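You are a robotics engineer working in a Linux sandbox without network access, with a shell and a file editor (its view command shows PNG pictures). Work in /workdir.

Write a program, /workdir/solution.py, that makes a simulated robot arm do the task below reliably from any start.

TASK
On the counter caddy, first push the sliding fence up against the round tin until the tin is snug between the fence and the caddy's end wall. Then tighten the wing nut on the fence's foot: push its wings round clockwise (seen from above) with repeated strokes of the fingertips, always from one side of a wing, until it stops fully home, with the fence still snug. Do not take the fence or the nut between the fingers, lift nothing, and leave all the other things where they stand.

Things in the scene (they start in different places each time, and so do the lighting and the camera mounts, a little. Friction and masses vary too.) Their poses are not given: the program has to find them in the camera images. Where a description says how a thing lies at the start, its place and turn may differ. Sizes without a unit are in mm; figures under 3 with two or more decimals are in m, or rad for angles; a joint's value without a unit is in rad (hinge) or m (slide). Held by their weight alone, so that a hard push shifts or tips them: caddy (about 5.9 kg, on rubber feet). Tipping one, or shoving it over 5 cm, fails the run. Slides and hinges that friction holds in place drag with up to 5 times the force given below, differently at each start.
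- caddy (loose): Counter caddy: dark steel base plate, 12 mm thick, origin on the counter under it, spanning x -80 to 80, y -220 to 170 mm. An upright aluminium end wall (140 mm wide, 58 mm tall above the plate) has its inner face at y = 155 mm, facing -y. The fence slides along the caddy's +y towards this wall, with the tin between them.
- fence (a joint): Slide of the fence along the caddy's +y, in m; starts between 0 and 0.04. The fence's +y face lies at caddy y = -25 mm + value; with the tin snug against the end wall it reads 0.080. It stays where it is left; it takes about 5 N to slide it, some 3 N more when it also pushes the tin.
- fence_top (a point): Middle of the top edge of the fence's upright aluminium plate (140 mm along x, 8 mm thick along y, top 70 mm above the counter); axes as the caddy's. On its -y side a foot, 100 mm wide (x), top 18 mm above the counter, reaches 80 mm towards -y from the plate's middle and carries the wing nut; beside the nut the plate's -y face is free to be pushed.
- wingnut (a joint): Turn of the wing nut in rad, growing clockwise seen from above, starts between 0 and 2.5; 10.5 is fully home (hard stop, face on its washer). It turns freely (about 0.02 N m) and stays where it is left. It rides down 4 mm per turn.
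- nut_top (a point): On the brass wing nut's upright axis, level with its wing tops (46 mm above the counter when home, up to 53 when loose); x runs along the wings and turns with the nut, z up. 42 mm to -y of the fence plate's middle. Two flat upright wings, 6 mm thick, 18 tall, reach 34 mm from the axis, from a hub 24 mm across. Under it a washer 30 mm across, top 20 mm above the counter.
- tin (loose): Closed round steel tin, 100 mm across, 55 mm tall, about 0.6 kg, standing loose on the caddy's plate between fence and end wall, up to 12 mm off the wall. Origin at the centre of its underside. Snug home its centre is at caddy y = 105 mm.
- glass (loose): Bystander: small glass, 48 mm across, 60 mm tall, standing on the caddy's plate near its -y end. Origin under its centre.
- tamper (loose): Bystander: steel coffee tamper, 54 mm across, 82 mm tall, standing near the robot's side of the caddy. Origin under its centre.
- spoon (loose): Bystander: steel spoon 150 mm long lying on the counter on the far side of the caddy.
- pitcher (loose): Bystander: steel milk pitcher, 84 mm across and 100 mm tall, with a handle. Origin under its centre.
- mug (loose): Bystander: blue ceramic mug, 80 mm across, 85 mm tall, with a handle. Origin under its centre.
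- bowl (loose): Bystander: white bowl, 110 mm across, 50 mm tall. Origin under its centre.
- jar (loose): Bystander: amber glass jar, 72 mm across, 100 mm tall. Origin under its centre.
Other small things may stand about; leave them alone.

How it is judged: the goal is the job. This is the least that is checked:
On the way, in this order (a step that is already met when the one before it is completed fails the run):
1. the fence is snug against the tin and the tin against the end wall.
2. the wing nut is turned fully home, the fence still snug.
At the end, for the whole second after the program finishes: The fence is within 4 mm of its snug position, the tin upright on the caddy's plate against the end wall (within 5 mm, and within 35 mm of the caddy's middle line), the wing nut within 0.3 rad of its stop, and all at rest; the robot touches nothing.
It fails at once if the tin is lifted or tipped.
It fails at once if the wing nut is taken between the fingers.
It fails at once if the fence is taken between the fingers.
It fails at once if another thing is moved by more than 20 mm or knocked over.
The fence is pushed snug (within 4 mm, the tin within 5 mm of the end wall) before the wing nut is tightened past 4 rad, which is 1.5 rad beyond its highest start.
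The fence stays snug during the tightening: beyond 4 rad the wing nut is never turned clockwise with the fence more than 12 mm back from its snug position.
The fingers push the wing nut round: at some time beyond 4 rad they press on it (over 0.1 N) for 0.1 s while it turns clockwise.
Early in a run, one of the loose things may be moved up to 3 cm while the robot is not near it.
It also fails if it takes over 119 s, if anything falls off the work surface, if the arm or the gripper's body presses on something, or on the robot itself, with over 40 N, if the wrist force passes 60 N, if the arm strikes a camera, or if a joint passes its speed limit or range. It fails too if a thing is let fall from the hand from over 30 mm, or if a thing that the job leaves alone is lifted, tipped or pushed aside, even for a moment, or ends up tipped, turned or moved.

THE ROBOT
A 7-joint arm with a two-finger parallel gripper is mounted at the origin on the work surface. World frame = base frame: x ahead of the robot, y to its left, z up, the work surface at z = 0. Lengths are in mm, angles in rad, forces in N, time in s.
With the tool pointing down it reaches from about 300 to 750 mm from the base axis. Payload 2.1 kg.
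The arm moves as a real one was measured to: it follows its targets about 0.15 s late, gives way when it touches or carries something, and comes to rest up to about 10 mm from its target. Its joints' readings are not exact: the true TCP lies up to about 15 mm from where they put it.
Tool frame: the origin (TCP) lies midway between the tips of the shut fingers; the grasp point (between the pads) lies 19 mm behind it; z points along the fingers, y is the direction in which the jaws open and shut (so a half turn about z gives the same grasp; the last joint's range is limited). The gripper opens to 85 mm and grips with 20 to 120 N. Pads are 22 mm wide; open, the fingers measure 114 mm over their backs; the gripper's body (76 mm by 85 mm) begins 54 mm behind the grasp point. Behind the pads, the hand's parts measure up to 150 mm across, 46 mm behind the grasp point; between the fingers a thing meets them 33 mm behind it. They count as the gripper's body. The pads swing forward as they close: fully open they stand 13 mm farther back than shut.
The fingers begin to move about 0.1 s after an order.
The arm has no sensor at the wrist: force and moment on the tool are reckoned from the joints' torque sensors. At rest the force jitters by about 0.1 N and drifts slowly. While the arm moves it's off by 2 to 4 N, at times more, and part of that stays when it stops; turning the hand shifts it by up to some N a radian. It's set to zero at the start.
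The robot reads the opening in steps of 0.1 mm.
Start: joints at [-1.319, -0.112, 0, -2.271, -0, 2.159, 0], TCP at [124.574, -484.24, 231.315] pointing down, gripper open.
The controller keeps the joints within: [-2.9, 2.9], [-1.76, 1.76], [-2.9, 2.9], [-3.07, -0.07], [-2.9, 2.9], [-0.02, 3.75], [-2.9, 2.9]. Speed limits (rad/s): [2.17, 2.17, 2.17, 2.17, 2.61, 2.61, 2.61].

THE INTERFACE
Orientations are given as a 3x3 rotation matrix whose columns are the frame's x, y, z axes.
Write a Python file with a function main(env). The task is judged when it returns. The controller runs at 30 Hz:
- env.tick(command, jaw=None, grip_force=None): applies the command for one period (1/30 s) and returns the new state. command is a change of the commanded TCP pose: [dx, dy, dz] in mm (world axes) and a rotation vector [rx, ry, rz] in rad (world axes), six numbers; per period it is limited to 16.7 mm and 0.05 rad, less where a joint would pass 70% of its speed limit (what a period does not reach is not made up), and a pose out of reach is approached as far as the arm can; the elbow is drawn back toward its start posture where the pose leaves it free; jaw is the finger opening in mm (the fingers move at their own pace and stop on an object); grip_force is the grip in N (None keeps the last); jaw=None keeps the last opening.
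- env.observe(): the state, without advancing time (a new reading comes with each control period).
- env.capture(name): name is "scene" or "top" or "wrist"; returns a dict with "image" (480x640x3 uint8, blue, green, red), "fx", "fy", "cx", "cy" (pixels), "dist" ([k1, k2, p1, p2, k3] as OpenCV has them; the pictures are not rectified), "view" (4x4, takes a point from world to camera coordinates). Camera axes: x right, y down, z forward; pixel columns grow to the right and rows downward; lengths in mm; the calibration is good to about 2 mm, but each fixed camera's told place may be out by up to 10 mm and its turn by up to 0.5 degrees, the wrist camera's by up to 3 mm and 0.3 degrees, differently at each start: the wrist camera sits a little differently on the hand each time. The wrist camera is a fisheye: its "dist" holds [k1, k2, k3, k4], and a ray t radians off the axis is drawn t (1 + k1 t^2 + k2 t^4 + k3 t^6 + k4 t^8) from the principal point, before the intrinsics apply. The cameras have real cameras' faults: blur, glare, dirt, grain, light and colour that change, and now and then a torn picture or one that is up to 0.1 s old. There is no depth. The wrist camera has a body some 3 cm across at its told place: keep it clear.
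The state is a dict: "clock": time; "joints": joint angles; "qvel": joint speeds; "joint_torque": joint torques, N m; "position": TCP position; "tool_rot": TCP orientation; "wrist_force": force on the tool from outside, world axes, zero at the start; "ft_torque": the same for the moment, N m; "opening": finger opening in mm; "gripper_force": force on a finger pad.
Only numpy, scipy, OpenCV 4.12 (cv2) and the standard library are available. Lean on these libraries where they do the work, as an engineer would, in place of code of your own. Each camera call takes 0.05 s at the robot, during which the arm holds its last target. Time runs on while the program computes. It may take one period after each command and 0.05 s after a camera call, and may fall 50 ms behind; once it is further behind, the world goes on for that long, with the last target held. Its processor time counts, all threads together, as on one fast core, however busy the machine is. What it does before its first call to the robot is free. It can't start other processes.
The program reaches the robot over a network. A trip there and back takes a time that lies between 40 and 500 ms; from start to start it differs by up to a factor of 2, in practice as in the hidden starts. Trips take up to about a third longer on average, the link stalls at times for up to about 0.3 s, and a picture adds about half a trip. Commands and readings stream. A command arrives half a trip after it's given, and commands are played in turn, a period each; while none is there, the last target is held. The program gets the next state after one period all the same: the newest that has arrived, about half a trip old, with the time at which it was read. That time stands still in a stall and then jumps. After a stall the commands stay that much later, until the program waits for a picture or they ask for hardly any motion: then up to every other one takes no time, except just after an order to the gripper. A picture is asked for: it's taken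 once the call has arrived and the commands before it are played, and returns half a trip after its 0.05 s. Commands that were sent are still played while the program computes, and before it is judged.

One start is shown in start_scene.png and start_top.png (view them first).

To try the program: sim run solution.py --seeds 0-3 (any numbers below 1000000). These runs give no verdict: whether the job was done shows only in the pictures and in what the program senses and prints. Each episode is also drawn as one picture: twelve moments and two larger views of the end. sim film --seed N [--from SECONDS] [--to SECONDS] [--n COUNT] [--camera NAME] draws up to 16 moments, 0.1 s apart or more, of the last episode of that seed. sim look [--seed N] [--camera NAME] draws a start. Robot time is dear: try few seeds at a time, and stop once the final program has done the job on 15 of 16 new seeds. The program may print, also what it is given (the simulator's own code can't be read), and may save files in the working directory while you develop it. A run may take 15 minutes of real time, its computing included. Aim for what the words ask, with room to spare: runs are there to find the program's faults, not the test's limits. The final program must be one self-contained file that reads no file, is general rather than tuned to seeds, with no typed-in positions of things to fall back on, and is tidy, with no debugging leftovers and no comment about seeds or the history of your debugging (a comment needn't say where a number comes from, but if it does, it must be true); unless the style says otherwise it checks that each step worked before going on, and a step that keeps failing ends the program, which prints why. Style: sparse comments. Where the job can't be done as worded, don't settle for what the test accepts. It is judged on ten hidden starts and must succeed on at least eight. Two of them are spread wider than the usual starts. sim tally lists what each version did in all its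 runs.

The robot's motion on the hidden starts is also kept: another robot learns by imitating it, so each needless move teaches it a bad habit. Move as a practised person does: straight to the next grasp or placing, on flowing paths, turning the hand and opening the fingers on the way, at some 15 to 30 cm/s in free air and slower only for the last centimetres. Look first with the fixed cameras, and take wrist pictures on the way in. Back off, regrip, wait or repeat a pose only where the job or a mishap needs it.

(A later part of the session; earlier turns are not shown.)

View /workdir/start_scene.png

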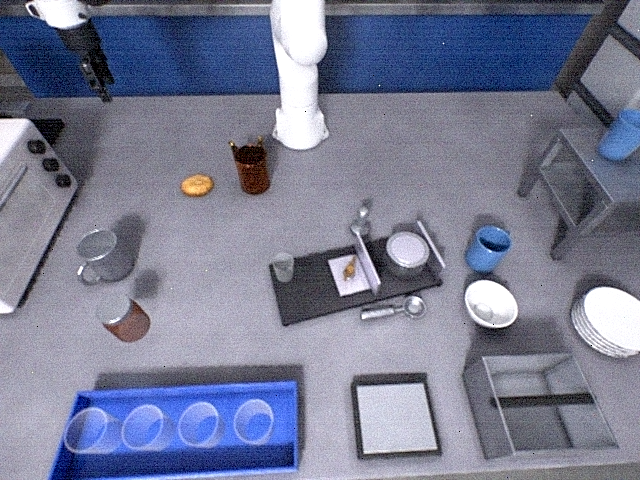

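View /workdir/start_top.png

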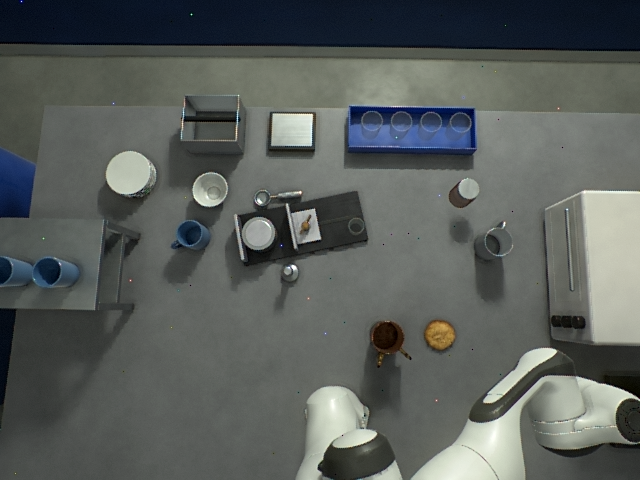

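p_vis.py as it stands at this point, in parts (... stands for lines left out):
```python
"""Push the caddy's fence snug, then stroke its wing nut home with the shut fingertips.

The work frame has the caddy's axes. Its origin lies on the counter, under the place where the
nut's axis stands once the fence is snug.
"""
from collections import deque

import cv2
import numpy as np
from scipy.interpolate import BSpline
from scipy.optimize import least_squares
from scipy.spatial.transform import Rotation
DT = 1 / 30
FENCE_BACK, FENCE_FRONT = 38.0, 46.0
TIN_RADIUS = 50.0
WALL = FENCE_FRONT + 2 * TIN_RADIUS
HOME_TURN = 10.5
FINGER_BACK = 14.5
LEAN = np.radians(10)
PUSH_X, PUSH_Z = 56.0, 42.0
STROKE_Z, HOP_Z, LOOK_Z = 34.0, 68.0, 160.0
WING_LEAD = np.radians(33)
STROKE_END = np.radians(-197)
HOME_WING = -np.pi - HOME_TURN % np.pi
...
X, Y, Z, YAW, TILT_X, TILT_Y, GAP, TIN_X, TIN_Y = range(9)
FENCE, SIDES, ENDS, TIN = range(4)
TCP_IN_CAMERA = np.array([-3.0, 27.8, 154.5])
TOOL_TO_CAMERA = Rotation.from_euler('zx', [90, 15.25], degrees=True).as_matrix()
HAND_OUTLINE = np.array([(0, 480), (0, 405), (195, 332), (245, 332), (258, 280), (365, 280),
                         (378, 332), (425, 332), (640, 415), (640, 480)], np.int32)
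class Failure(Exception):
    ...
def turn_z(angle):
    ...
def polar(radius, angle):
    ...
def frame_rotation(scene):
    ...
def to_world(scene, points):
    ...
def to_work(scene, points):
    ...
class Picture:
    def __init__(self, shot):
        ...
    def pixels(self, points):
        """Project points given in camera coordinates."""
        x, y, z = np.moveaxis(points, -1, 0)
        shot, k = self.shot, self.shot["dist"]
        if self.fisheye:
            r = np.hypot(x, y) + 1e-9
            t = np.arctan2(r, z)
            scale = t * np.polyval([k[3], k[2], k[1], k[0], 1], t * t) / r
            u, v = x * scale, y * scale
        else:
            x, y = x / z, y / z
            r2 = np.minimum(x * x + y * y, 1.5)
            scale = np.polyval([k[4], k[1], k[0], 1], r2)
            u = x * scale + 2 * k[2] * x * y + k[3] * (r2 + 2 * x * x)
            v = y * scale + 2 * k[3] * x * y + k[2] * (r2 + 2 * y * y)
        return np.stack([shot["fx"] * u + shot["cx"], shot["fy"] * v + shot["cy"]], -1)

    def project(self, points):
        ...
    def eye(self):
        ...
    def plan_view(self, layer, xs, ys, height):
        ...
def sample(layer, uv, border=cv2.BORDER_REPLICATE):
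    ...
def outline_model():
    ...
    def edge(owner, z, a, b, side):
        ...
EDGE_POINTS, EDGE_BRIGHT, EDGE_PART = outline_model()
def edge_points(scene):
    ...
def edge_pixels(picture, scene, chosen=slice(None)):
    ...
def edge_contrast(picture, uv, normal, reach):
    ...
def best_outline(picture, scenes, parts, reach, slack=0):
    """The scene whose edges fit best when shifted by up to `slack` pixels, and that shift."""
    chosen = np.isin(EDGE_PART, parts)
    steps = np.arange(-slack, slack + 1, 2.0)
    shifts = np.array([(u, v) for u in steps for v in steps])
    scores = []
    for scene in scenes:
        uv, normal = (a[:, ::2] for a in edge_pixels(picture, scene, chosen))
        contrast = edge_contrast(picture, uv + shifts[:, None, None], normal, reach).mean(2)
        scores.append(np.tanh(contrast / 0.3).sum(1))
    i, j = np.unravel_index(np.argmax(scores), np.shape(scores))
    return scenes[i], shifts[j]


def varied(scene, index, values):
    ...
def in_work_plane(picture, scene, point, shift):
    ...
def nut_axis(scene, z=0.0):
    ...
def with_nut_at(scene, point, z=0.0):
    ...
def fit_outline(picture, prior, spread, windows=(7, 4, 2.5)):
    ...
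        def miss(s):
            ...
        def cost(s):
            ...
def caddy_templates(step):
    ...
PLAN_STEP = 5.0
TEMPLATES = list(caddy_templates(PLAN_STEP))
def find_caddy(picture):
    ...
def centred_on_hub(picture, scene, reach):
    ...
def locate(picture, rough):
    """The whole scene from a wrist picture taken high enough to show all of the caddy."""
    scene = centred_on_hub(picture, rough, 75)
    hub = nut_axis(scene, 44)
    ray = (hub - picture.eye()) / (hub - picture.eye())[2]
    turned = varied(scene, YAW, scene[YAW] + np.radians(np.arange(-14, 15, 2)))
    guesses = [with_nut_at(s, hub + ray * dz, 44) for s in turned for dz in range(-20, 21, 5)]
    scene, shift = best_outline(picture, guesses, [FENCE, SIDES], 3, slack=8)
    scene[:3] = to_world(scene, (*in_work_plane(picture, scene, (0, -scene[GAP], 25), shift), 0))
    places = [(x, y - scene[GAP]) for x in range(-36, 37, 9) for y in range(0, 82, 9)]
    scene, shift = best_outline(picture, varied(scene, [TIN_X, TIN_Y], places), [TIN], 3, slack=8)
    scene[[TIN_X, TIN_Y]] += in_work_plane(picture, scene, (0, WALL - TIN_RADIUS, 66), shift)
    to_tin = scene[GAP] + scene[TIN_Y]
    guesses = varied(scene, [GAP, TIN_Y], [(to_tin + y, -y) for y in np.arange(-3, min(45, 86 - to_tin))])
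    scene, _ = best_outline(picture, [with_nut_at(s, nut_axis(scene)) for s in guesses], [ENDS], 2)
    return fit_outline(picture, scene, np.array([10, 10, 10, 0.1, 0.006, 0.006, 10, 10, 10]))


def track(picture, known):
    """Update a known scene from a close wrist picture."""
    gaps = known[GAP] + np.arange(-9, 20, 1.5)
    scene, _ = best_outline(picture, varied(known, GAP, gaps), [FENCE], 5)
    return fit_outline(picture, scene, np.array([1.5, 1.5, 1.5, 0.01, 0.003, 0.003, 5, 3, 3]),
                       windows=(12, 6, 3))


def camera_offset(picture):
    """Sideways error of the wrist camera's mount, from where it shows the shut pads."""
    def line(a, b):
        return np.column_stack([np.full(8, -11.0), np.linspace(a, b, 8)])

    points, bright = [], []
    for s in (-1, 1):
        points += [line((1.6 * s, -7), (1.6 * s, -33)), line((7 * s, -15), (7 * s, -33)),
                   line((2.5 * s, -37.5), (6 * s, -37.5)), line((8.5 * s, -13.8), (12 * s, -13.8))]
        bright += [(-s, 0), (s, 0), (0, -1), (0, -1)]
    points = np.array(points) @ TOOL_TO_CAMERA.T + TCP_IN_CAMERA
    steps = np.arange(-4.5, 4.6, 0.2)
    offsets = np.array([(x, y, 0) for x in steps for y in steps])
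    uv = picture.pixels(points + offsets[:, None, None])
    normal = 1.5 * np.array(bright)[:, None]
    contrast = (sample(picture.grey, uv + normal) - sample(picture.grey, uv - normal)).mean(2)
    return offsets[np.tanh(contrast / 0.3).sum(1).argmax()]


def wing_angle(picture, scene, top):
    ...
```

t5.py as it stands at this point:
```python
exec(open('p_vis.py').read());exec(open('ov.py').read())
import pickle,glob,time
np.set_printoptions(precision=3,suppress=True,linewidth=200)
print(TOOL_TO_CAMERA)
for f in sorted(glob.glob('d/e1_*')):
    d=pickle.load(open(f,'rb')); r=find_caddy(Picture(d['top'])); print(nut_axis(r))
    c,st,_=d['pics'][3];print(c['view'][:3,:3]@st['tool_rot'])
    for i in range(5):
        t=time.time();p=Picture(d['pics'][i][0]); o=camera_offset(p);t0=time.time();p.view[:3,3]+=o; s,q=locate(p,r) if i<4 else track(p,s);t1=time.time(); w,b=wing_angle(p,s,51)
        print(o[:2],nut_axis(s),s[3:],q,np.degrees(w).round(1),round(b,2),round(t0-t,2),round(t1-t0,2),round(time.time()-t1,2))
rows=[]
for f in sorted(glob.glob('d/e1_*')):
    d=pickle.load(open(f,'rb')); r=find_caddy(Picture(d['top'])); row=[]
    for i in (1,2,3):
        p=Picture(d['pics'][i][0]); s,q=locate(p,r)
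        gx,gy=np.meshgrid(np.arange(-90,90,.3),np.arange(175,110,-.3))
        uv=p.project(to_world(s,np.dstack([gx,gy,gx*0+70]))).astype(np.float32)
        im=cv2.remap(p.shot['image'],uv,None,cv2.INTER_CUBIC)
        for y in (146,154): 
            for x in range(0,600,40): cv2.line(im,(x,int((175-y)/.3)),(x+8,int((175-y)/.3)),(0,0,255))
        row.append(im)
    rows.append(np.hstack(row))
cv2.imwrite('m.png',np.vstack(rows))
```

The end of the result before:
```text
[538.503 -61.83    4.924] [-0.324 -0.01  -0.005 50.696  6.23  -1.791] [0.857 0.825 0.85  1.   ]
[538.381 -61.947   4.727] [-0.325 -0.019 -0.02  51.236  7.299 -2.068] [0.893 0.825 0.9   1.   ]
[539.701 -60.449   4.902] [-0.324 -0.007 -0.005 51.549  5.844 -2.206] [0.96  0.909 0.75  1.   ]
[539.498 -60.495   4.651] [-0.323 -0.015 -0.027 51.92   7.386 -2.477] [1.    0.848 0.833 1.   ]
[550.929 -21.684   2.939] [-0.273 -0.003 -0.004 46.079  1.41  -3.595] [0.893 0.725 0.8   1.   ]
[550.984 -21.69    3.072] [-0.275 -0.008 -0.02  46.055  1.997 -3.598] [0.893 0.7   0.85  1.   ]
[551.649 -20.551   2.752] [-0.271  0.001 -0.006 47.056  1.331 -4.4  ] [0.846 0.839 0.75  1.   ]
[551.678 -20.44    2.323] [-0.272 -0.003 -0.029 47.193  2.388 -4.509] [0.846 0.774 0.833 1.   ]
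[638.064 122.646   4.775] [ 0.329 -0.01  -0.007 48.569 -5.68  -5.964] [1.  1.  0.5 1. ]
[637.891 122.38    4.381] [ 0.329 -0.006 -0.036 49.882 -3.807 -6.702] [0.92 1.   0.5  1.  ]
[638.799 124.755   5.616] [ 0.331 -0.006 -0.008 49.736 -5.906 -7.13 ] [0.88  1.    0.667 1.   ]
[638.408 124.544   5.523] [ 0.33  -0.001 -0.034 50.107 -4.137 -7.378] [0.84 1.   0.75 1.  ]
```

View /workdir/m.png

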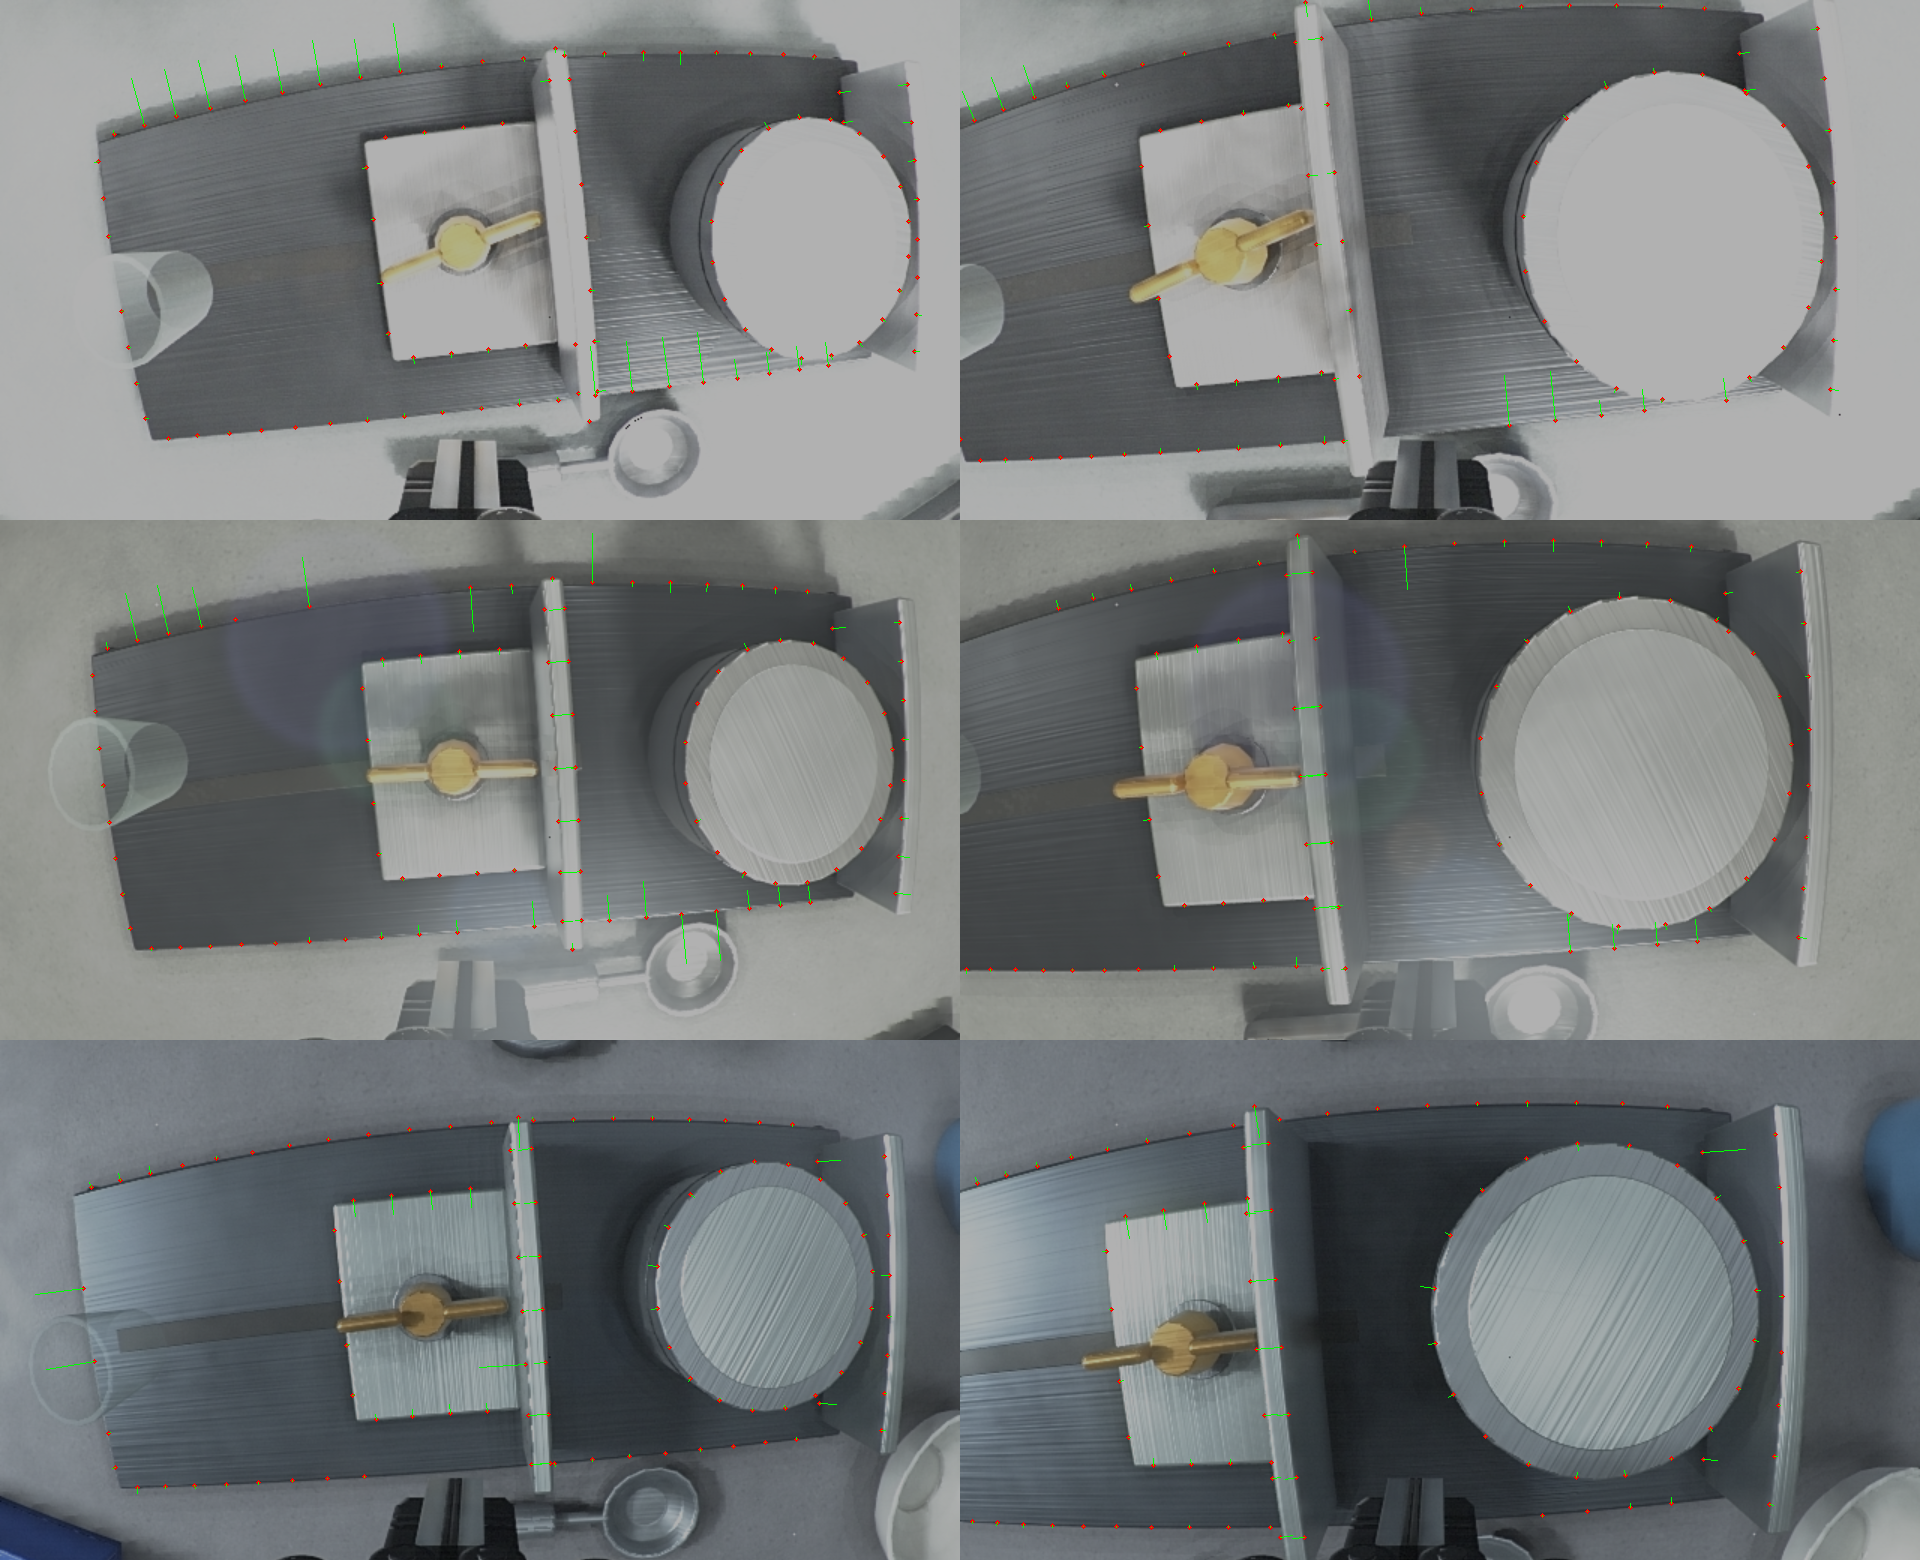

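```bash
cd /workdir; cat > solution.py <<'E'
"""Push the caddy's fence snug, then stroke its wing nut home with the shut fingertips.

The work frame has the caddy's axes. Its origin lies on the counter, under the place where the
nut's axis stands once the fence is snug. A hand pose in it is (x, y, z, yaw, lean).
"""
from collections import deque

import cv2
import numpy as np
from scipy.interpolate import BSpline
from scipy.optimize import least_squares
from scipy.spatial.transform import Rotation

DT = 1 / 30
DEGREE = np.pi / 180

FENCE_BACK = 38.0
TIN_RADIUS = 50.0
WALL = FENCE_BACK + 8 + 2 * TIN_RADIUS
HOME_TURN = 10.5
HOME_WING = -np.pi - HOME_TURN % np.pi

FINGER_BACK = 14.5
LEAN = 10 * DEGREE  # keeps the knuckles clear of the fence's top
PUSH_X, PUSH_Z = 56.0, 42.0
STROKE_Z, HOP_Z, LOOK_Z = 34.0, 68.0, 160.0
STROKE_RADIUS = 32.0
STROKE_END = -197 * DEGREE
WING_LEAD = 33 * DEGREE  # how far a pushed wing runs ahead of the middle of the fingers

# A scene: the work frame's pose, the hand's tilt that the joints don't report, the way the fence
# has still to go, and the tin's offset from its snug place.
X, Y, Z, YAW, TILT_X, TILT_Y, GAP, TIN_X, TIN_Y = range(9)
FENCE, SIDES, ENDS, TIN = range(4)

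TCP_IN_CAMERA = np.array([-3.0, 27.8, 154.5])
TOOL_TO_CAMERA = Rotation.from_euler("zx", [90, 15.25], degrees=True).as_matrix()
HAND_OUTLINE = np.array([(0, 480), (0, 405), (195, 332), (245, 332), (258, 280), (365, 280),
                         (378, 332), (425, 332), (640, 415), (640, 480)], np.int32)


class Failure(Exception):
    pass


def turn_z(angle):
    c, s = np.cos(angle), np.sin(angle)
    return np.array([[c, -s, 0], [s, c, 0], [0, 0, 1]])


def polar(radius, angle):
    return radius * np.cos(angle), radius * np.sin(angle)


def wrap(angle, low, period):
    return (angle - low) % period + low


def to_world(scene, points):
    return np.asarray(points, float) @ turn_z(scene[YAW]).T + scene[:3]


def to_work(scene, points):
    return (points - scene[:3]) @ turn_z(scene[YAW])


def nut_axis(scene, z=0.0):
    return to_world(scene, (0, -scene[GAP], z))


def with_nut_at(scene, point, z=0.0):
    return np.r_[scene[:3] + point - nut_axis(scene, z), scene[3:]]


def varied(scene, index, values):
    scenes = np.tile(scene, (len(values), 1))
    scenes[:, index] = values
    return scenes


# ------------------------------------------------------------------ perception

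def sample(layer, uv, border=cv2.BORDER_REPLICATE):
    grid = uv.reshape(len(uv), -1, 2).astype(np.float32)
    return cv2.remap(layer, grid, None, cv2.INTER_LINEAR, borderMode=border).reshape(uv.shape[:-1])


class Picture:
    def __init__(self, shot):
        self.shot = shot
        self.view = np.array(shot["view"], float)
        self.on_wrist = len(shot["dist"]) == 4
        colour = cv2.medianBlur(shot["image"], 3).astype(np.float32)
        blue, green, red = cv2.split(cv2.GaussianBlur(colour, (0, 0), 0.8))
        self.grey = np.log((blue + green + red) / 3 + 20)
        yellow = ((red + green) / 2 - blue) / (red + green + 40)
        self.yellow = yellow - np.median(yellow[::4, ::4])
        self.free = np.ones_like(self.grey)
        if self.on_wrist:
            cv2.fillPoly(self.free, [HAND_OUTLINE], 0)
        self.tcp = (TCP_IN_CAMERA - self.view[:3, 3]) @ self.view[:3, :3]

    def eye(self):
        return -self.view[:3, 3] @ self.view[:3, :3]

    def pixels(self, points):
        """Project points given in camera coordinates."""
        x, y, z = points[..., 0], points[..., 1], points[..., 2]
        shot, k = self.shot, self.shot["dist"]
        if self.on_wrist:
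            r = np.hypot(x, y) + 1e-9
            t = np.arctan2(r, z)
            scale = t * np.polyval([k[3], k[2], k[1], k[0], 1], t * t) / r
            u, v = x * scale, y * scale
        else:
            x, y = x / z, y / z
            r2 = np.minimum(x * x + y * y, 1.5)
            scale = np.polyval([k[4], k[1], k[0], 1], r2)
            u = x * scale + 2 * k[2] * x * y + k[3] * (r2 + 2 * x * x)
            v = y * scale + 2 * k[3] * x * y + k[2] * (r2 + 2 * y * y)
        return np.stack([shot["fx"] * u + shot["cx"], shot["fy"] * v + shot["cy"]], -1)

    def project(self, points):
        return self.pixels(points @ self.view[:3, :3].T + self.view[:3, 3])

    def see(self, scene, points):
        """Project points given in the work frame."""
        tilt = cv2.Rodrigues(np.array([scene[TILT_X], scene[TILT_Y], 0]))[0]
        return self.project((to_world(scene, points) - self.tcp) @ tilt.T + self.tcp)

    def plan_view(self, layer, xs, ys, height):
        gx, gy = np.meshgrid(xs, ys)
        return sample(layer, self.project(np.dstack([gx, gy, np.full_like(gx, height)])))

    def contrast(self, uv, step):
        return sample(self.grey, uv + step) - sample(self.grey, uv - step)

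    def shows(self, uv):
        return sample(self.free, uv, cv2.BORDER_CONSTANT).min(-1) > 0.99


def outline_model():
    """Short pieces of edge, five points each, with the direction to their brighter side."""
    points, bright, part = [], [], []

    def edge(owner, z, a, b, side):
        pieces = max(1, round(np.hypot(b[0] - a[0], b[1] - a[1]) / 18))
        for piece in np.linspace((*a, z), (*b, z), 5 * pieces).reshape(pieces, 5, 3):
            points.append(piece)
            bright.append([(*side, 0)] * 5)
            part.append(owner)

    for s in (-1, 1):
        edge(FENCE, 18, (50 * s, -35), (50 * s, 30), (-s, 0))
        edge(FENCE, 18, (47 * s, -38), (5 * s, -38), (0, 1))
        edge(FENCE, 69.5, (-66, 42 + 4 * s), (66, 42 + 4 * s), (0, -s))
        edge(FENCE, 69.5, (70 * s, 40), (70 * s, 44), (-s, 0))
        edge(SIDES, 12, (80 * s, -225), (80 * s, 140), (s, 0))
        edge(ENDS, 69.5, (66 * s, WALL), (2 * s, WALL), (0, 1))
        edge(ENDS, 12, (68 * s, WALL), (50 * s, WALL), (0, 1))
    edge(ENDS, 12, (-76, -229), (76, -229), (0, -1))
    for angles in np.linspace(0, 2 * np.pi, 100, endpoint=False).reshape(20, 5):
        out = np.column_stack([*polar(1, angles), np.zeros(5)])
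        points.append(TIN_RADIUS * out + (0, WALL - TIN_RADIUS, 66))
        bright.append(-out)
        part.append(TIN)
    return np.array(points), np.cross(bright, (0, 0, 1)), np.array(part)


EDGE_POINTS, EDGE_ALONG, EDGE_PART = outline_model()


def edge_points(scene):
    shift = np.zeros((4, 3))
    shift[FENCE, 1] = -scene[GAP]
    shift[TIN, :2] = scene[[TIN_X, TIN_Y]]
    return EDGE_POINTS + shift[EDGE_PART, None]


def edge_pixels(picture, scene, chosen=slice(None)):
    """Pixels of the edges and their unit normals, which point to the brighter side."""
    points = edge_points(scene)[chosen]
    uv, ahead = picture.see(scene, [points, points + EDGE_ALONG[chosen]])
    normal = (ahead - uv)[..., ::-1] * (1, -1)
    return uv, normal / np.linalg.norm(normal, axis=-1, keepdims=True)


def best_outline(picture, scenes, parts, reach, slack=0):
    """The scene whose edges fit best when shifted by up to `slack` pixels, and that shift."""
    chosen = np.isin(EDGE_PART, parts), slice(1, None, 2)
    steps = np.arange(-slack, slack + 1, 2, dtype=np.float32)
    shifts = np.array([(u, v) for u in steps for v in steps])
    scores = []
    for scene in scenes:
        uv, normal = np.float32(edge_pixels(picture, scene, chosen))
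        contrast = picture.contrast(uv + shifts[:, None, None], reach * normal)
        scores.append(np.tanh((contrast[..., 0] + contrast[..., 1]) / 0.6) @ picture.shows(uv))
    i, j = np.unravel_index(np.argmax(scores), np.shape(scores))
    return scenes[i], shifts[j]


def level_move(picture, scene, point, shift):
    """The level move of a point that shifts it by so many pixels."""
    uv = picture.see(scene, np.add(point, [(0, 0, 0), (1, 0, 0), (0, 1, 0)]))
    return np.linalg.solve((uv[1:] - uv[0]).T, shift)


def fit_outline(picture, scene, prior, spread, windows):
    """Refine a scene on the picture's edges; also return each part's share of edges found."""
    for window in windows:
        uv, normal = edge_pixels(picture, scene)
        offsets = np.arange(-window, window + 0.1, 0.25)
        contrast = picture.contrast(uv + offsets[:, None, None, None] * normal, normal).mean(2)
        peak = (contrast * np.exp(-0.5 * (offsets / window) ** 2)[:, None]).argmax(0)
        strength = contrast[peak, np.arange(len(peak))]
        visible = picture.shows(uv)
        found = visible & (strength > 0.03) & (peak > 0) & (peak < len(offsets) - 1)
        weight = np.sqrt(np.minimum(strength[found] / 0.15, 1))
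        across = normal[found, 2]
        target = uv[found, 2] + offsets[peak[found], None] * across

        def miss(s):
            return ((picture.see(s, edge_points(s)[found, 2]) - target) * across).sum(1)

        def cost(s):
            d = miss(s)
            return np.r_[weight * d / (1 + (4 * d / window) ** 2) ** 0.35, (s - prior) / spread]

        scene = least_squares(cost, scene, x_scale=spread, ftol=1e-3, max_nfev=6).x
    matched = np.bincount(EDGE_PART[found][np.abs(miss(scene)) < 2], minlength=4)
    return scene, matched / np.maximum(np.bincount(EDGE_PART[visible], minlength=4), 5)


def caddy_templates(step):
    """Plan views of the dark plate and its bright parts, centred on the nut's middling start."""
    gx, gy = np.meshgrid(*[np.arange(-54, 55) * step] * 2)
    for yaw in np.arange(-60, 61, 4) * DEGREE:
        x = gx * np.cos(yaw) + gy * np.sin(yaw)
        y = gy * np.cos(yaw) - gx * np.sin(yaw) - 50
        plate = (abs(x) < 80) & (y > -220) & (y < 170)
        rim = (abs(x) < 105) & (y > -245) & (y < 195) & ~plate
        from_tin = np.hypot(x, y - 100)
        bright = rim | (from_tin < 42) | ((abs(x) < 45) & (y > -70) & (y < -25))
        dark = plate & (from_tin > 62) & ~((abs(x) < 60) & (y > -115) & (y < 25)) & (y < 145)
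        yield yaw, (bright / bright.sum() - dark / dark.sum()).astype(np.float32)


PLAN_STEP = 5.0
TEMPLATES = list(caddy_templates(PLAN_STEP))


def centred_on_hub(picture, scene, reach):
    x, y, z = nut_axis(scene, 44)
    offsets = np.arange(-reach, reach + 1.0)
    yellow = picture.plan_view(picture.yellow * picture.free, x + offsets, y + offsets, z)
    i, j = cv2.minMaxLoc(cv2.GaussianBlur(np.clip(yellow, 0, 0.12), (0, 0), 9))[3]
    return with_nut_at(scene, (x + offsets[i], y + offsets[j], z), 44)


def find_caddy(picture):
    """A rough scene from a fixed camera: a dark plate with something brass near its middle."""
    xs, ys = np.arange(60, 1050, PLAN_STEP), np.arange(-720, 720, PLAN_STEP)
    grey = picture.plan_view(picture.grey, xs, ys, 15)
    yellow = cv2.blur(picture.plan_view(picture.yellow, xs, ys, 42), (5, 5))
    half = len(TEMPLATES[0][1]) // 2
    brass = np.minimum(cv2.dilate(yellow, np.ones((11, 11))), 0.1)[half:-half, half:-half]
    matches = []
    for yaw, template in TEMPLATES:
        match = cv2.matchTemplate(grey, template, cv2.TM_CCORR) + 4 * brass
        _, score, _, (i, j) = cv2.minMaxLoc(match)
        matches.append((score, xs[i + half], ys[j + half], yaw))
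    score, x, y, yaw = max(matches)
    scene = with_nut_at(np.array([0, 0, 0, yaw, 0, 0, 60, 0, 0]), (x, y, 0))
    return centred_on_hub(picture, scene, 45), score


def locate(picture, rough):
    """The whole scene from a wrist picture taken high enough to show all of the caddy."""
    scene = centred_on_hub(picture, rough, 75)
    hub = nut_axis(scene, 44)
    ray = (hub - picture.eye()) / (hub - picture.eye())[2]
    turned = varied(scene, YAW, scene[YAW] + np.arange(-14, 15, 2) * DEGREE)
    guesses = [with_nut_at(s, hub + ray * dz, 44) for s in turned for dz in range(-20, 21, 5)]
    scene, shift = best_outline(picture, guesses, [FENCE, SIDES], 3, slack=8)
    scene[:3] = to_world(scene, (*level_move(picture, scene, (0, -scene[GAP], 25), shift), 0))

    places = [(x, y - scene[GAP]) for x in range(-36, 37, 9) for y in range(0, 82, 9)]
    scene, shift = best_outline(picture, varied(scene, [TIN_X, TIN_Y], places), [TIN], 3, slack=8)
    scene[[TIN_X, TIN_Y]] += level_move(picture, scene, (0, WALL - TIN_RADIUS, 66), shift)

    to_tin = scene[GAP] + scene[TIN_Y]
    off_wall = np.arange(-3, np.clip(86 - to_tin, 3, 45))
    guesses = varied(scene, [GAP, TIN_Y], np.column_stack([to_tin + off_wall, -off_wall]))
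    guesses = [with_nut_at(s, nut_axis(scene)) for s in guesses]
    scene, _ = best_outline(picture, guesses, [ENDS], 2)
    spread = np.array([10, 10, 10, 0.1, 0.02, 0.02, 10, 10, 10])
    return fit_outline(picture, scene, scene, spread, (7, 4, 2.5))


def track(picture, known):
    """Update a known scene from a close wrist picture."""
    gaps = known[GAP] + np.arange(-9, 20, 1.5)
    scene, _ = best_outline(picture, varied(known, GAP, gaps), [FENCE], 5)
    spread = np.array([1.5, 1, 1.5, 0.01, 0.007, 0.007, 10, 3, 3])
    return fit_outline(picture, scene, known, spread, (12, 6, 3))


def camera_offset(picture):
    """Sideways error of the wrist camera's mount, from where it shows the shut pads."""
    def line(a, b):
        return np.column_stack([np.full(8, -11.0), np.linspace(a, b, 8)])

    points, bright = [], []
    for s in (-1, 1):
        points += [line((1.6 * s, -7), (1.6 * s, -33)), line((7 * s, -15), (7 * s, -33)),
                   line((2.5 * s, -37.5), (6 * s, -37.5)), line((8.5 * s, -13.8), (12 * s, -13.8))]
        bright += [(-s, 0), (s, 0), (0, -1), (0, -1)]
    points = np.array(points) @ TOOL_TO_CAMERA.T + TCP_IN_CAMERA
    steps = np.arange(-4.5, 4.6, 0.25)
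    offsets = np.array([(x, y, 0) for x in steps for y in steps])
    uv = picture.pixels(points + offsets[:, None, None])
    contrast = picture.contrast(uv, 1.5 * np.array(bright)[:, None]).mean(2)
    return offsets[np.tanh(contrast / 0.3).sum(1).argmax()]


def wing_angle(picture, scene, top):
    """The wings' direction in the work frame, modulo pi, and how much of them looks like brass."""
    corners = np.array([(x, y, z) for x in (10, 33) for y in (-3, 3) for z in (top - 17, top - 1)])
    axis = np.array([0, -scene[GAP], 0])
    centre, size = picture.see(scene, axis + (0, 0, top - 9)), 130
    yellow, free = (cv2.getRectSubPix(layer, (2 * size + 1,) * 2, tuple(centre))
                    for layer in (picture.yellow, picture.free))
    brass = np.clip((yellow - 0.02) / 0.04, 0, 1) * free
    angles = np.arange(0, 180, 2) * DEGREE
    scores = np.zeros(len(angles))
    for i, angle in enumerate(angles):
        mask = np.zeros(brass.shape, np.uint8)
        for wing in (angle, angle + np.pi):
            uv = picture.see(scene, axis + corners @ turn_z(wing).T) - centre + size
            cv2.fillConvexPoly(mask, cv2.convexHull(np.int32(uv * 16)), 1, shift=4)
        scores[i] = cv2.mean(brass, mask)[0] / max(cv2.mean(free, mask)[0], 0.3)
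    weight = np.maximum(scores - 0.8 * scores.max(), 0)
    return np.angle(weight @ np.exp(2j * angles)) / 2, scores.max()


# ---------------------------------------------------------------------- motion

def timed_path(waypoints, end_speed):
    """One pose per period along the spline whose control points are (pose..., speed limit)."""
    acceleration, turn_rate, reach = 600.0, 1.35, 60.0
    degree = min(3, len(waypoints) - 1)
    knots = np.r_[[0] * degree, np.linspace(0, 1, len(waypoints) - degree + 1), [1] * degree]
    path = BSpline(knots, waypoints, degree)(np.linspace(0, 1, 400))
    steps = np.diff(path[:, :5] * (1, 1, 1, reach, reach), axis=0)
    lengths = np.linalg.norm(steps, axis=1) + 1e-9
    heading = steps / lengths[:, None]
    bend = np.linalg.norm(np.diff(heading, axis=0), axis=1) / lengths[1:] + 1e-9
    turning = np.linalg.norm(heading[1:, 3:], axis=1) / reach + 1e-9
    limits = np.min([path[1:-1, 5], np.sqrt(acceleration / bend), turn_rate / turning], axis=0)
    speed = np.r_[0, limits, end_speed]
    for i, length in enumerate(lengths):
        speed[i + 1] = min(speed[i + 1], np.sqrt(speed[i] ** 2 + 2 * acceleration * length))
    for i, length in reversed(list(enumerate(lengths))):
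        speed[i] = min(speed[i], np.sqrt(speed[i + 1] ** 2 + 2 * acceleration * length))
    times = np.r_[0, np.cumsum(2 * lengths / (speed[1:] + speed[:-1]))]
    ticks = np.linspace(0, times[-1], int(times[-1] / DT) + 2)[1:]
    return np.column_stack([np.interp(ticks, times, column) for column in path[:, :5].T])


class Arm:
    def __init__(self, env):
        self.env = env
        self.state = env.observe()
        self.sent_position = np.array(self.state["position"], float)
        self.sent_rotation = np.array(self.state["tool_rot"], float)
        self.goal = self.sent_position.copy()
        self.yaw = np.arctan2(self.sent_rotation[1, 0], self.sent_rotation[0, 0])
        self.lean = 0.0
        self.trail = deque([self.goal] * 2, maxlen=40)
        self.correction = np.zeros(3)

    def pose(self, scene):
        return np.r_[to_work(scene, self.goal), self.yaw - scene[YAW], self.lean]

    def position(self, scene):
        return to_work(scene, np.asarray(self.state["position"]))

    def force(self, scene):
        return np.asarray(self.state["wrist_force"]) @ turn_z(scene[YAW])

    def off_track(self):
        """From the measured position to the nearest point of the recent path, whatever the lag."""
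        trail = np.array(self.trail) - self.state["position"]
        steps = np.diff(trail, axis=0)
        share = np.clip(-(trail[:-1] * steps).sum(1) / ((steps ** 2).sum(1) + 1e-9), 0, 1)
        errors = trail[:-1] + share[:, None] * steps
        return errors[np.linalg.norm(errors, axis=1).argmin()]

    def step(self, scene, pose):
        self.goal, self.yaw, self.lean = to_world(scene, pose[:3]), pose[3] + scene[YAW], pose[4]
        if np.linalg.norm(self.goal - self.trail[-1]) > 1.5:
            self.trail.append(self.goal)
        self.correction = np.clip(self.correction + 0.035 * np.clip(self.off_track(), -4, 4), -7, 7)
        wanted = Rotation.from_euler("ZXZX", [scene[YAW], pose[4], pose[3], np.pi]) if False else (
            Rotation.from_euler("ZXZ", [scene[YAW], pose[4], pose[3]]).as_matrix() * (1, -1, -1))
        turn = Rotation.from_matrix(wanted @ self.sent_rotation.T).as_rotvec()
        turn *= min(1, 0.048 / (np.linalg.norm(turn) + 1e-9))
        move = self.goal + self.correction - self.sent_position
        self.state = self.env.tick([*move, *turn], jaw=0, grip_force=40)
        self.sent_position += move
        self.sent_rotation = Rotation.from_rotvec(turn).as_matrix() @ self.sent_rotation

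    def follow(self, scene, waypoints, end_speed=0.0, force_limit=np.inf):
        """Flow past waypoints (x, y, z, yaw, speed); False if something got in the way."""
        start = np.r_[self.pose(scene), waypoints[0][4]]
        rest = self.force(scene)
        for pose in timed_path(np.vstack([start, np.insert(waypoints, 4, LEAN, axis=1)]), end_speed):
            self.step(scene, pose)
            if np.linalg.norm(self.force(scene) - rest) > force_limit:
                return False
        return True

    def press(self, scene, direction, stop, top_speed, overrun, force_limit):
        """Push on towards a stop expected at `stop` along `direction`; True once it stalls."""
        pose, rest = self.pose(scene), self.force(scene)
        readings = deque(maxlen=30)
        speed = top_speed
        while True:
            now, reached = self.state["clock"], self.position(scene) @ direction
            lead = pose[:3] @ direction - reached
            force = (rest - self.force(scene)) @ direction
            readings.append((now, reached))
            earlier = [place for time, place in readings if now - time > 0.25]
            if force > force_limit or (earlier and reached - earlier[-1] < 1 and force > 7):
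                return True
            if reached > stop + overrun or lead > 70:
                return False
            speed = np.clip(1.2 * (stop - reached - 12), 16, speed)
            pose[:3] += speed * DT * direction
            self.step(scene, pose)


# ------------------------------------------------------------------------ task

def hand_yaw(angle):
    """The hand turns with the stroke, so that only the leading finger's back meets the wing."""
    return np.interp(angle, np.array([-205, 10]) * DEGREE, np.array([-10, 100]) * DEGREE)


class Job:
    def __init__(self, env):
        self.env = env
        self.arm = Arm(env)
        self.scene = None
        self.turn = None
        self.mount_offsets = []

    def capture(self):
        picture = Picture(self.env.capture("wrist"))
        self.arm.state = self.env.observe()
        self.mount_offsets.append(camera_offset(picture))
        picture.view[:3, 3] += np.median(self.mount_offsets, axis=0)
        return picture

    def look(self, fit, parts, expected_turn):
        """Update the scene and the nut's turn from a wrist picture; False if they aren't seen."""
        for _ in range(3):
            picture = self.capture()
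            scene, matched = fit(picture, self.scene)
            wing, brass = wing_angle(picture, scene, 46 + 0.64 * (HOME_TURN - expected_turn))
            if matched[parts].min() > 0.45 and brass > 0.25:
                self.scene = scene
                self.turn = wrap(-wing, expected_turn - np.pi / 2, np.pi)
                return True
        return False

    def look_closely(self, expected_turn):
        if not self.look(track, [FENCE], expected_turn):
            raise Failure("the wrist camera has lost sight of the fence and the nut")

    def move(self, waypoints, **options):
        """Follow waypoints given relative to the nut's axis."""
        waypoints = np.array(waypoints, float) - (0, self.scene[GAP], 0, 0, 0)
        return self.arm.follow(self.scene, waypoints, **options)

    def pose(self):
        return self.arm.pose(self.scene) + (0, self.scene[GAP], 0, 0, 0)

    def approach(self):
        for camera in ("top", "scene", "top"):
            self.scene, score = find_caddy(Picture(self.env.capture(camera)))
            if score < 0.6:
                continue
            x, y, z, yaw, _ = self.pose()
            self.move([((x + PUSH_X) / 2, y / 2, max(z, LOOK_Z), yaw / 2, 280),
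                       (PUSH_X, -5, LOOK_Z, 0, 280)])
            if self.look(locate, [FENCE, SIDES, TIN], 1.25):
                return
        raise Failure("the caddy was not found")

    def push_fence(self):
        contact = FENCE_BACK - FINGER_BACK
        self.move([(PUSH_X, 0, 90, 0, 200), (PUSH_X, 0, PUSH_Z + 10, 0, 110),
                   (PUSH_X, 3, PUSH_Z, 0, 70), (PUSH_X, 14, PUSH_Z, 0, 55)], end_speed=55)
        self.arm.press(self.scene, np.array([0, 1.0, 0]), contact, 55, 8, 42)
        self.scene[GAP] = max(0, contact - self.arm.position(self.scene)[1])
        self.scene[TIN_Y] = max(self.scene[TIN_Y], -self.scene[GAP])
        self.move([(PUSH_X, 12, PUSH_Z, 0, 90)])
        self.look_closely(self.turn)

    def way_in_from_fence(self, wing):
        """From beside the fence, round the wing tips and in behind the wing."""
        behind = min(wing + 60 * DEGREE, 33 * DEGREE)
        yaw = hand_yaw(behind)
        if behind > 0:
            return [(58, 14, 38, 0.8 * yaw, 120), (52, 20, STROKE_Z, yaw, 90),
                    (*polar(38, behind), STROKE_Z, yaw, 60)], behind
        start = np.arctan2(12, PUSH_X)
        return [(*polar(radius, start + share * (behind - start)), STROKE_Z, min(1, 1.5 * share) * yaw, 120)
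                for share, radius in ((0.3, 57), (0.65, 48), (1, 36))], behind

    def way_in_from_above(self, wing):
        behind = min(wing + 50 * DEGREE, 25 * DEGREE)
        return [(*polar(36, behind), z, hand_yaw(behind), 80) for z in (50, STROKE_Z)], behind

    def stroke(self, way_in):
        """Push a wing round the side away from the fence; True if it ran into the stop."""
        wing = wrap(-self.turn, -165 * DEGREE, np.pi)
        waypoints, behind = way_in(wing)
        last = self.turn + wing - HOME_WING > HOME_TURN - np.pi / 2
        end = HOME_WING + WING_LEAD + 12 * DEGREE if last else STROKE_END
        for angle in np.linspace(behind, end, int((behind - end) / (18 * DEGREE)) + 2)[1:]:
            waypoints.append((*polar(STROKE_RADIUS, angle), STROKE_Z, hand_yaw(angle), 85))
        if last:
            return self.finish_stroke(waypoints)
        expected = self.turn + wing - end + WING_LEAD
        x, y = polar(STROKE_RADIUS, end)
        above = wrap(-expected, -np.pi, np.pi) + 50 * DEGREE
        low, high = hand_yaw(end), hand_yaw(above)
        waypoints += [(x, y + 1, STROKE_Z + 2, low, 70), (x, y - 2, HOP_Z - 12, low, 130),
                      (x + 8, y - 5, HOP_Z + 4, 0.85 * low + 0.15 * high, 160),
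                      (10, 2, HOP_Z + 6, 0.3 * low + 0.7 * high, 160),
                      (*polar(36, above), HOP_Z, high, 160)]
        if not self.move(waypoints, force_limit=25):
            raise Failure("the stroke met an obstacle")
        self.look_closely(expected)
        return False

    def finish_stroke(self, waypoints):
        if not self.move(waypoints, end_speed=25, force_limit=25):
            raise Failure("the stroke met an obstacle")
        direction = np.array([*polar(1, HOME_WING - 80 * DEGREE), 0])
        stop = (*polar(STROKE_RADIUS, HOME_WING + WING_LEAD), 0) @ direction
        stopped = self.arm.press(self.scene, direction, stop, 20, 10, 16)
        x, y, z = self.arm.position(self.scene) - 4 * direction
        yaw = self.pose()[3]
        self.move([(x, y, z + 2, yaw, 80), (x, y - 2, HOP_Z, yaw, 150), (x + 15, y, 110, yaw, 200),
                   (40, 5, 130, 0, 200)])
        self.look_closely(HOME_TURN)
        return stopped

    def run(self):
        self.approach()
        self.push_fence()
        way_in = self.way_in_from_fence
        for _ in range(3):
            stopped = self.stroke(way_in)
            way_in = self.way_in_from_above
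        print("stopped", stopped, self.turn, self.scene[GAP:])


def main(env):
    try:
        Job(env).run()
    except Failure as reason:
        print("Stopped:", reason)
E
python3 - <<'E'
s=open('/workdir/solution.py').read()
s=s.replace('''Rotation.from_euler("ZXZX", [scene[YAW], pose[4], pose[3], np.pi]) if False else (
            Rotation.from_euler("ZXZ", [scene[YAW], pose[4], pose[3]]).as_matrix() * (1, -1, -1))''','''Rotation.from_euler("ZXZ", [scene[YAW], pose[4], pose[3]]).as_matrix() * (1, -1, -1)''')
open('/workdir/solution.py','w').write(s)
E
cat > rec.py <<'E'

import pickle as _pk, traceback as _tb
_L=dict(steps=[],looks=[],shots=[],marks=[])
def _wrap():
    np.set_printoptions(precision=3,suppress=True,linewidth=170)
    step=Arm.step
    def s2(self,scene,pose):
        step(self,scene,pose); _L['steps'].append((scene.copy(),np.array(pose),self.correction.copy(),self.state))
    Arm.step=s2
    for name in ('locate','track'):
        def mk(f,name):
            def g(p,k):
                k0=k.copy(); s,m=f(p,k); _L['looks'].append(dict(fit=name,shot=p.shot,view=p.view.copy(),known=k0,scene=s.copy(),m=m,i=len(_L['steps']))); return s,m
            return g
        globals()[name]=mk(globals()[name],name)
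    wa=wing_angle
    def w2(p,s,top):
        w,b=wa(p,s,top); l=_L['looks'][-1]; l.update(w=w,b=b,top=top)
        print('%5.1f'%_L['steps'][-1][3]['clock'],l['fit'][:3],s[:3].round(1),s[3:6],s[6:].round(1),l['m'].round(2),'w %.1f b %.2f'%(np.degrees(w),b)); return w,b
    globals()['wing_angle']=w2
    pr=Arm.press
    def p2(self,scene,d,stop,*a,**k):
        i=len(_L['steps']);f0=self.force(scene);r=pr(self,scene,d,stop,*a,**k)
        _L['marks'].append((i,len(_L['steps'])))
        print('press',r,'past stop %.1f lead %.1f force %.1f'%(self.position(scene)@d-stop,(self.pose(scene)[:3]-self.position(scene))@d,(f0-self.force(scene))@d),self.position(scene).round(1)); return r
    Arm.press=p2
_wrap()
_main=main
class _Env:
    def __init__(s,e): s.e=e; s.tick=e.tick; s.observe=e.observe
    def capture(s,n):
        c=s.e.capture(n)
        if n!='wrist': _L['shots'].append((n,c))
        return c
def main(env):
    try: _main(_Env(env))
    except Exception: print(_tb.format_exc())
    n='d/r_%d.pkl'%int(abs(_L['shots'][0][1]['view'][0,3])*100); print(n)
    _pk.dump(_L,open(n,'wb'))
E
cat > ov.py <<'E'
def overlay(pic,scene,w=None,top=50,k=1.0):
    im=cv2.resize(pic.shot['image'],None,fx=k,fy=k)
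    uv,n=edge_pixels(pic,scene)
    f=lambda p:tuple(np.int32(((p+.5)*k-.5)*8).tolist())
    for p in uv[:,::2].reshape(-1,2): cv2.circle(im,f(p),7,(0,0,255),-1,cv2.LINE_AA,3)
    if w is not None:
        a,b=pic.see(scene,np.array([(*polar(34,w),top),(*polar(-34,w),top)])-(0,scene[GAP],0));cv2.line(im,f(a),f(b),(255,0,0),1,cv2.LINE_AA,3)
    return im
E
cat > t5.py <<'E'
exec(open('solution.py').read());exec(open('ov.py').read())
import pickle,glob,time
np.set_printoptions(precision=3,suppress=True,linewidth=200)
for f in sorted(glob.glob('d/e1_*')):
    d=pickle.load(open(f,'rb')); r,_=find_caddy(Picture(d['top'])); print(nut_axis(r))
    for i in range(5):
        t=time.time();p=Picture(d['pics'][i][0]); o=camera_offset(p);t0=time.time();p.view[:3,3]+=o; s,q=locate(p,r) if i<4 else track(p,s);t1=time.time(); w,b=wing_angle(p,s,51)
        print(o[:2],nut_axis(s),s[3:],q,np.degrees(w).round(1),round(b,2),round(t0-t,2),round(t1-t0,2),round(time.time()-t1,2))
E
python3 t5.py
```

```text
[531. -46.   0.]
[0.25 1.5 ] [534.42  -58.974   5.064] [-0.327 -0.016 -0.019 50.796  6.747 -1.599] [0.857 0.75  0.944 1.   ] -75.5 0.8 0.04 0.25 0.05
[0.25 1.5 ] [534.166 -58.998   5.39 ] [-0.325 -0.017 -0.018 51.153  7.113 -1.956] [0.857 0.9   0.944 1.   ] -75.7 0.8 0.04 0.34 0.05
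[0.25 1.5 ] [534.095 -58.866   4.976] [-0.323 -0.017 -0.016 51.318  6.66  -1.732] [0.893 0.8   0.9   0.9  ] -75.7 0.73 0.04 0.34 0.05
[0.25 1.25] [536.014 -59.084   5.397] [-0.323 -0.013 -0.023 51.973  7.057 -2.358] [1.    0.939 0.9   1.   ] -76.8 0.97 0.04 0.38 0.05
[0.  1.5] [537.333 -55.439   4.867] [-0.32  -0.01  -0.022 48.44   7.628  0.315] [0.875 0.6   0.    0.8  ] 0.0 0.0 0.05 0.07 0.05
[546. -10.   0.]
[-0.25  1.25] [548.119 -20.377   2.99 ] [-0.277 -0.005 -0.014 46.108  1.227 -3.394] [0.857 0.771 0.944 1.   ] 87.7 0.48 0.05 0.29 0.03
[-0.25  1.25] [547.106 -20.074   3.501] [-0.275 -0.007 -0.018 46.088  1.834 -3.504] [0.893 0.75  0.944 1.   ] 88.1 0.92 0.03 0.16 0.02
[-0.25  1.5 ] [547.087 -19.516   2.284] [-0.273 -0.009 -0.013 45.651  1.311 -2.478] [0.821 0.857 0.8   1.   ] 87.6 0.95 0.03 0.29 0.04
[-0.25  1.5 ] [547.968 -20.718   3.055] [-0.267  0.003 -0.022 48.043  2.594 -4.426] [0.769 0.844 1.    1.   ] 87.6 0.93 0.04 0.3 0.05
[-0.5   1.25] [549.133 -19.056   3.255] [-0.266  0.007 -0.024 47.99   2.199 -4.779] [0.833 0.6   0.8   1.   ] 0.0 0.0 0.04 0.08 0.04
[610. 147.   0.]
[-2.75  0.5 ] [634.486 126.025   3.16 ] [ 0.328 -0.007 -0.02  50.652 -4.779 -6.709] [1.  1.  0.5 1. ] -87.6 0.97 0.04 0.25 0.03
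[-2.75  0.5 ] [634.257 127.214   4.971] [ 0.328 -0.014 -0.017 48.771 -5.2   -6.124] [1.    1.    0.556 1.   ] -87.8 0.95 0.03 0.2 0.02
[-2.75  0.5 ] [633.997 127.081   4.819] [  0.33   -0.015  -0.014  79.118  -5.574 -36.225] [0.952 1.    0.    1.   ] -87.7 0.91 0.03 0.16 0.02
[-2.75  0.5 ] [635.679 126.565   4.987] [ 0.333  0.001 -0.022 50.757 -4.876 -7.161] [0.76 1.   0.9  1.  ] -87.9 0.91 0.03 0.16 0.02
[-2.75  0.75] [634.436 128.871   4.808] [ 0.333  0.004 -0.021 50.757 -4.455 -7.807] [0. 1. 1. 1.] 0.0 0.0 0.03 0.04 0.02
```

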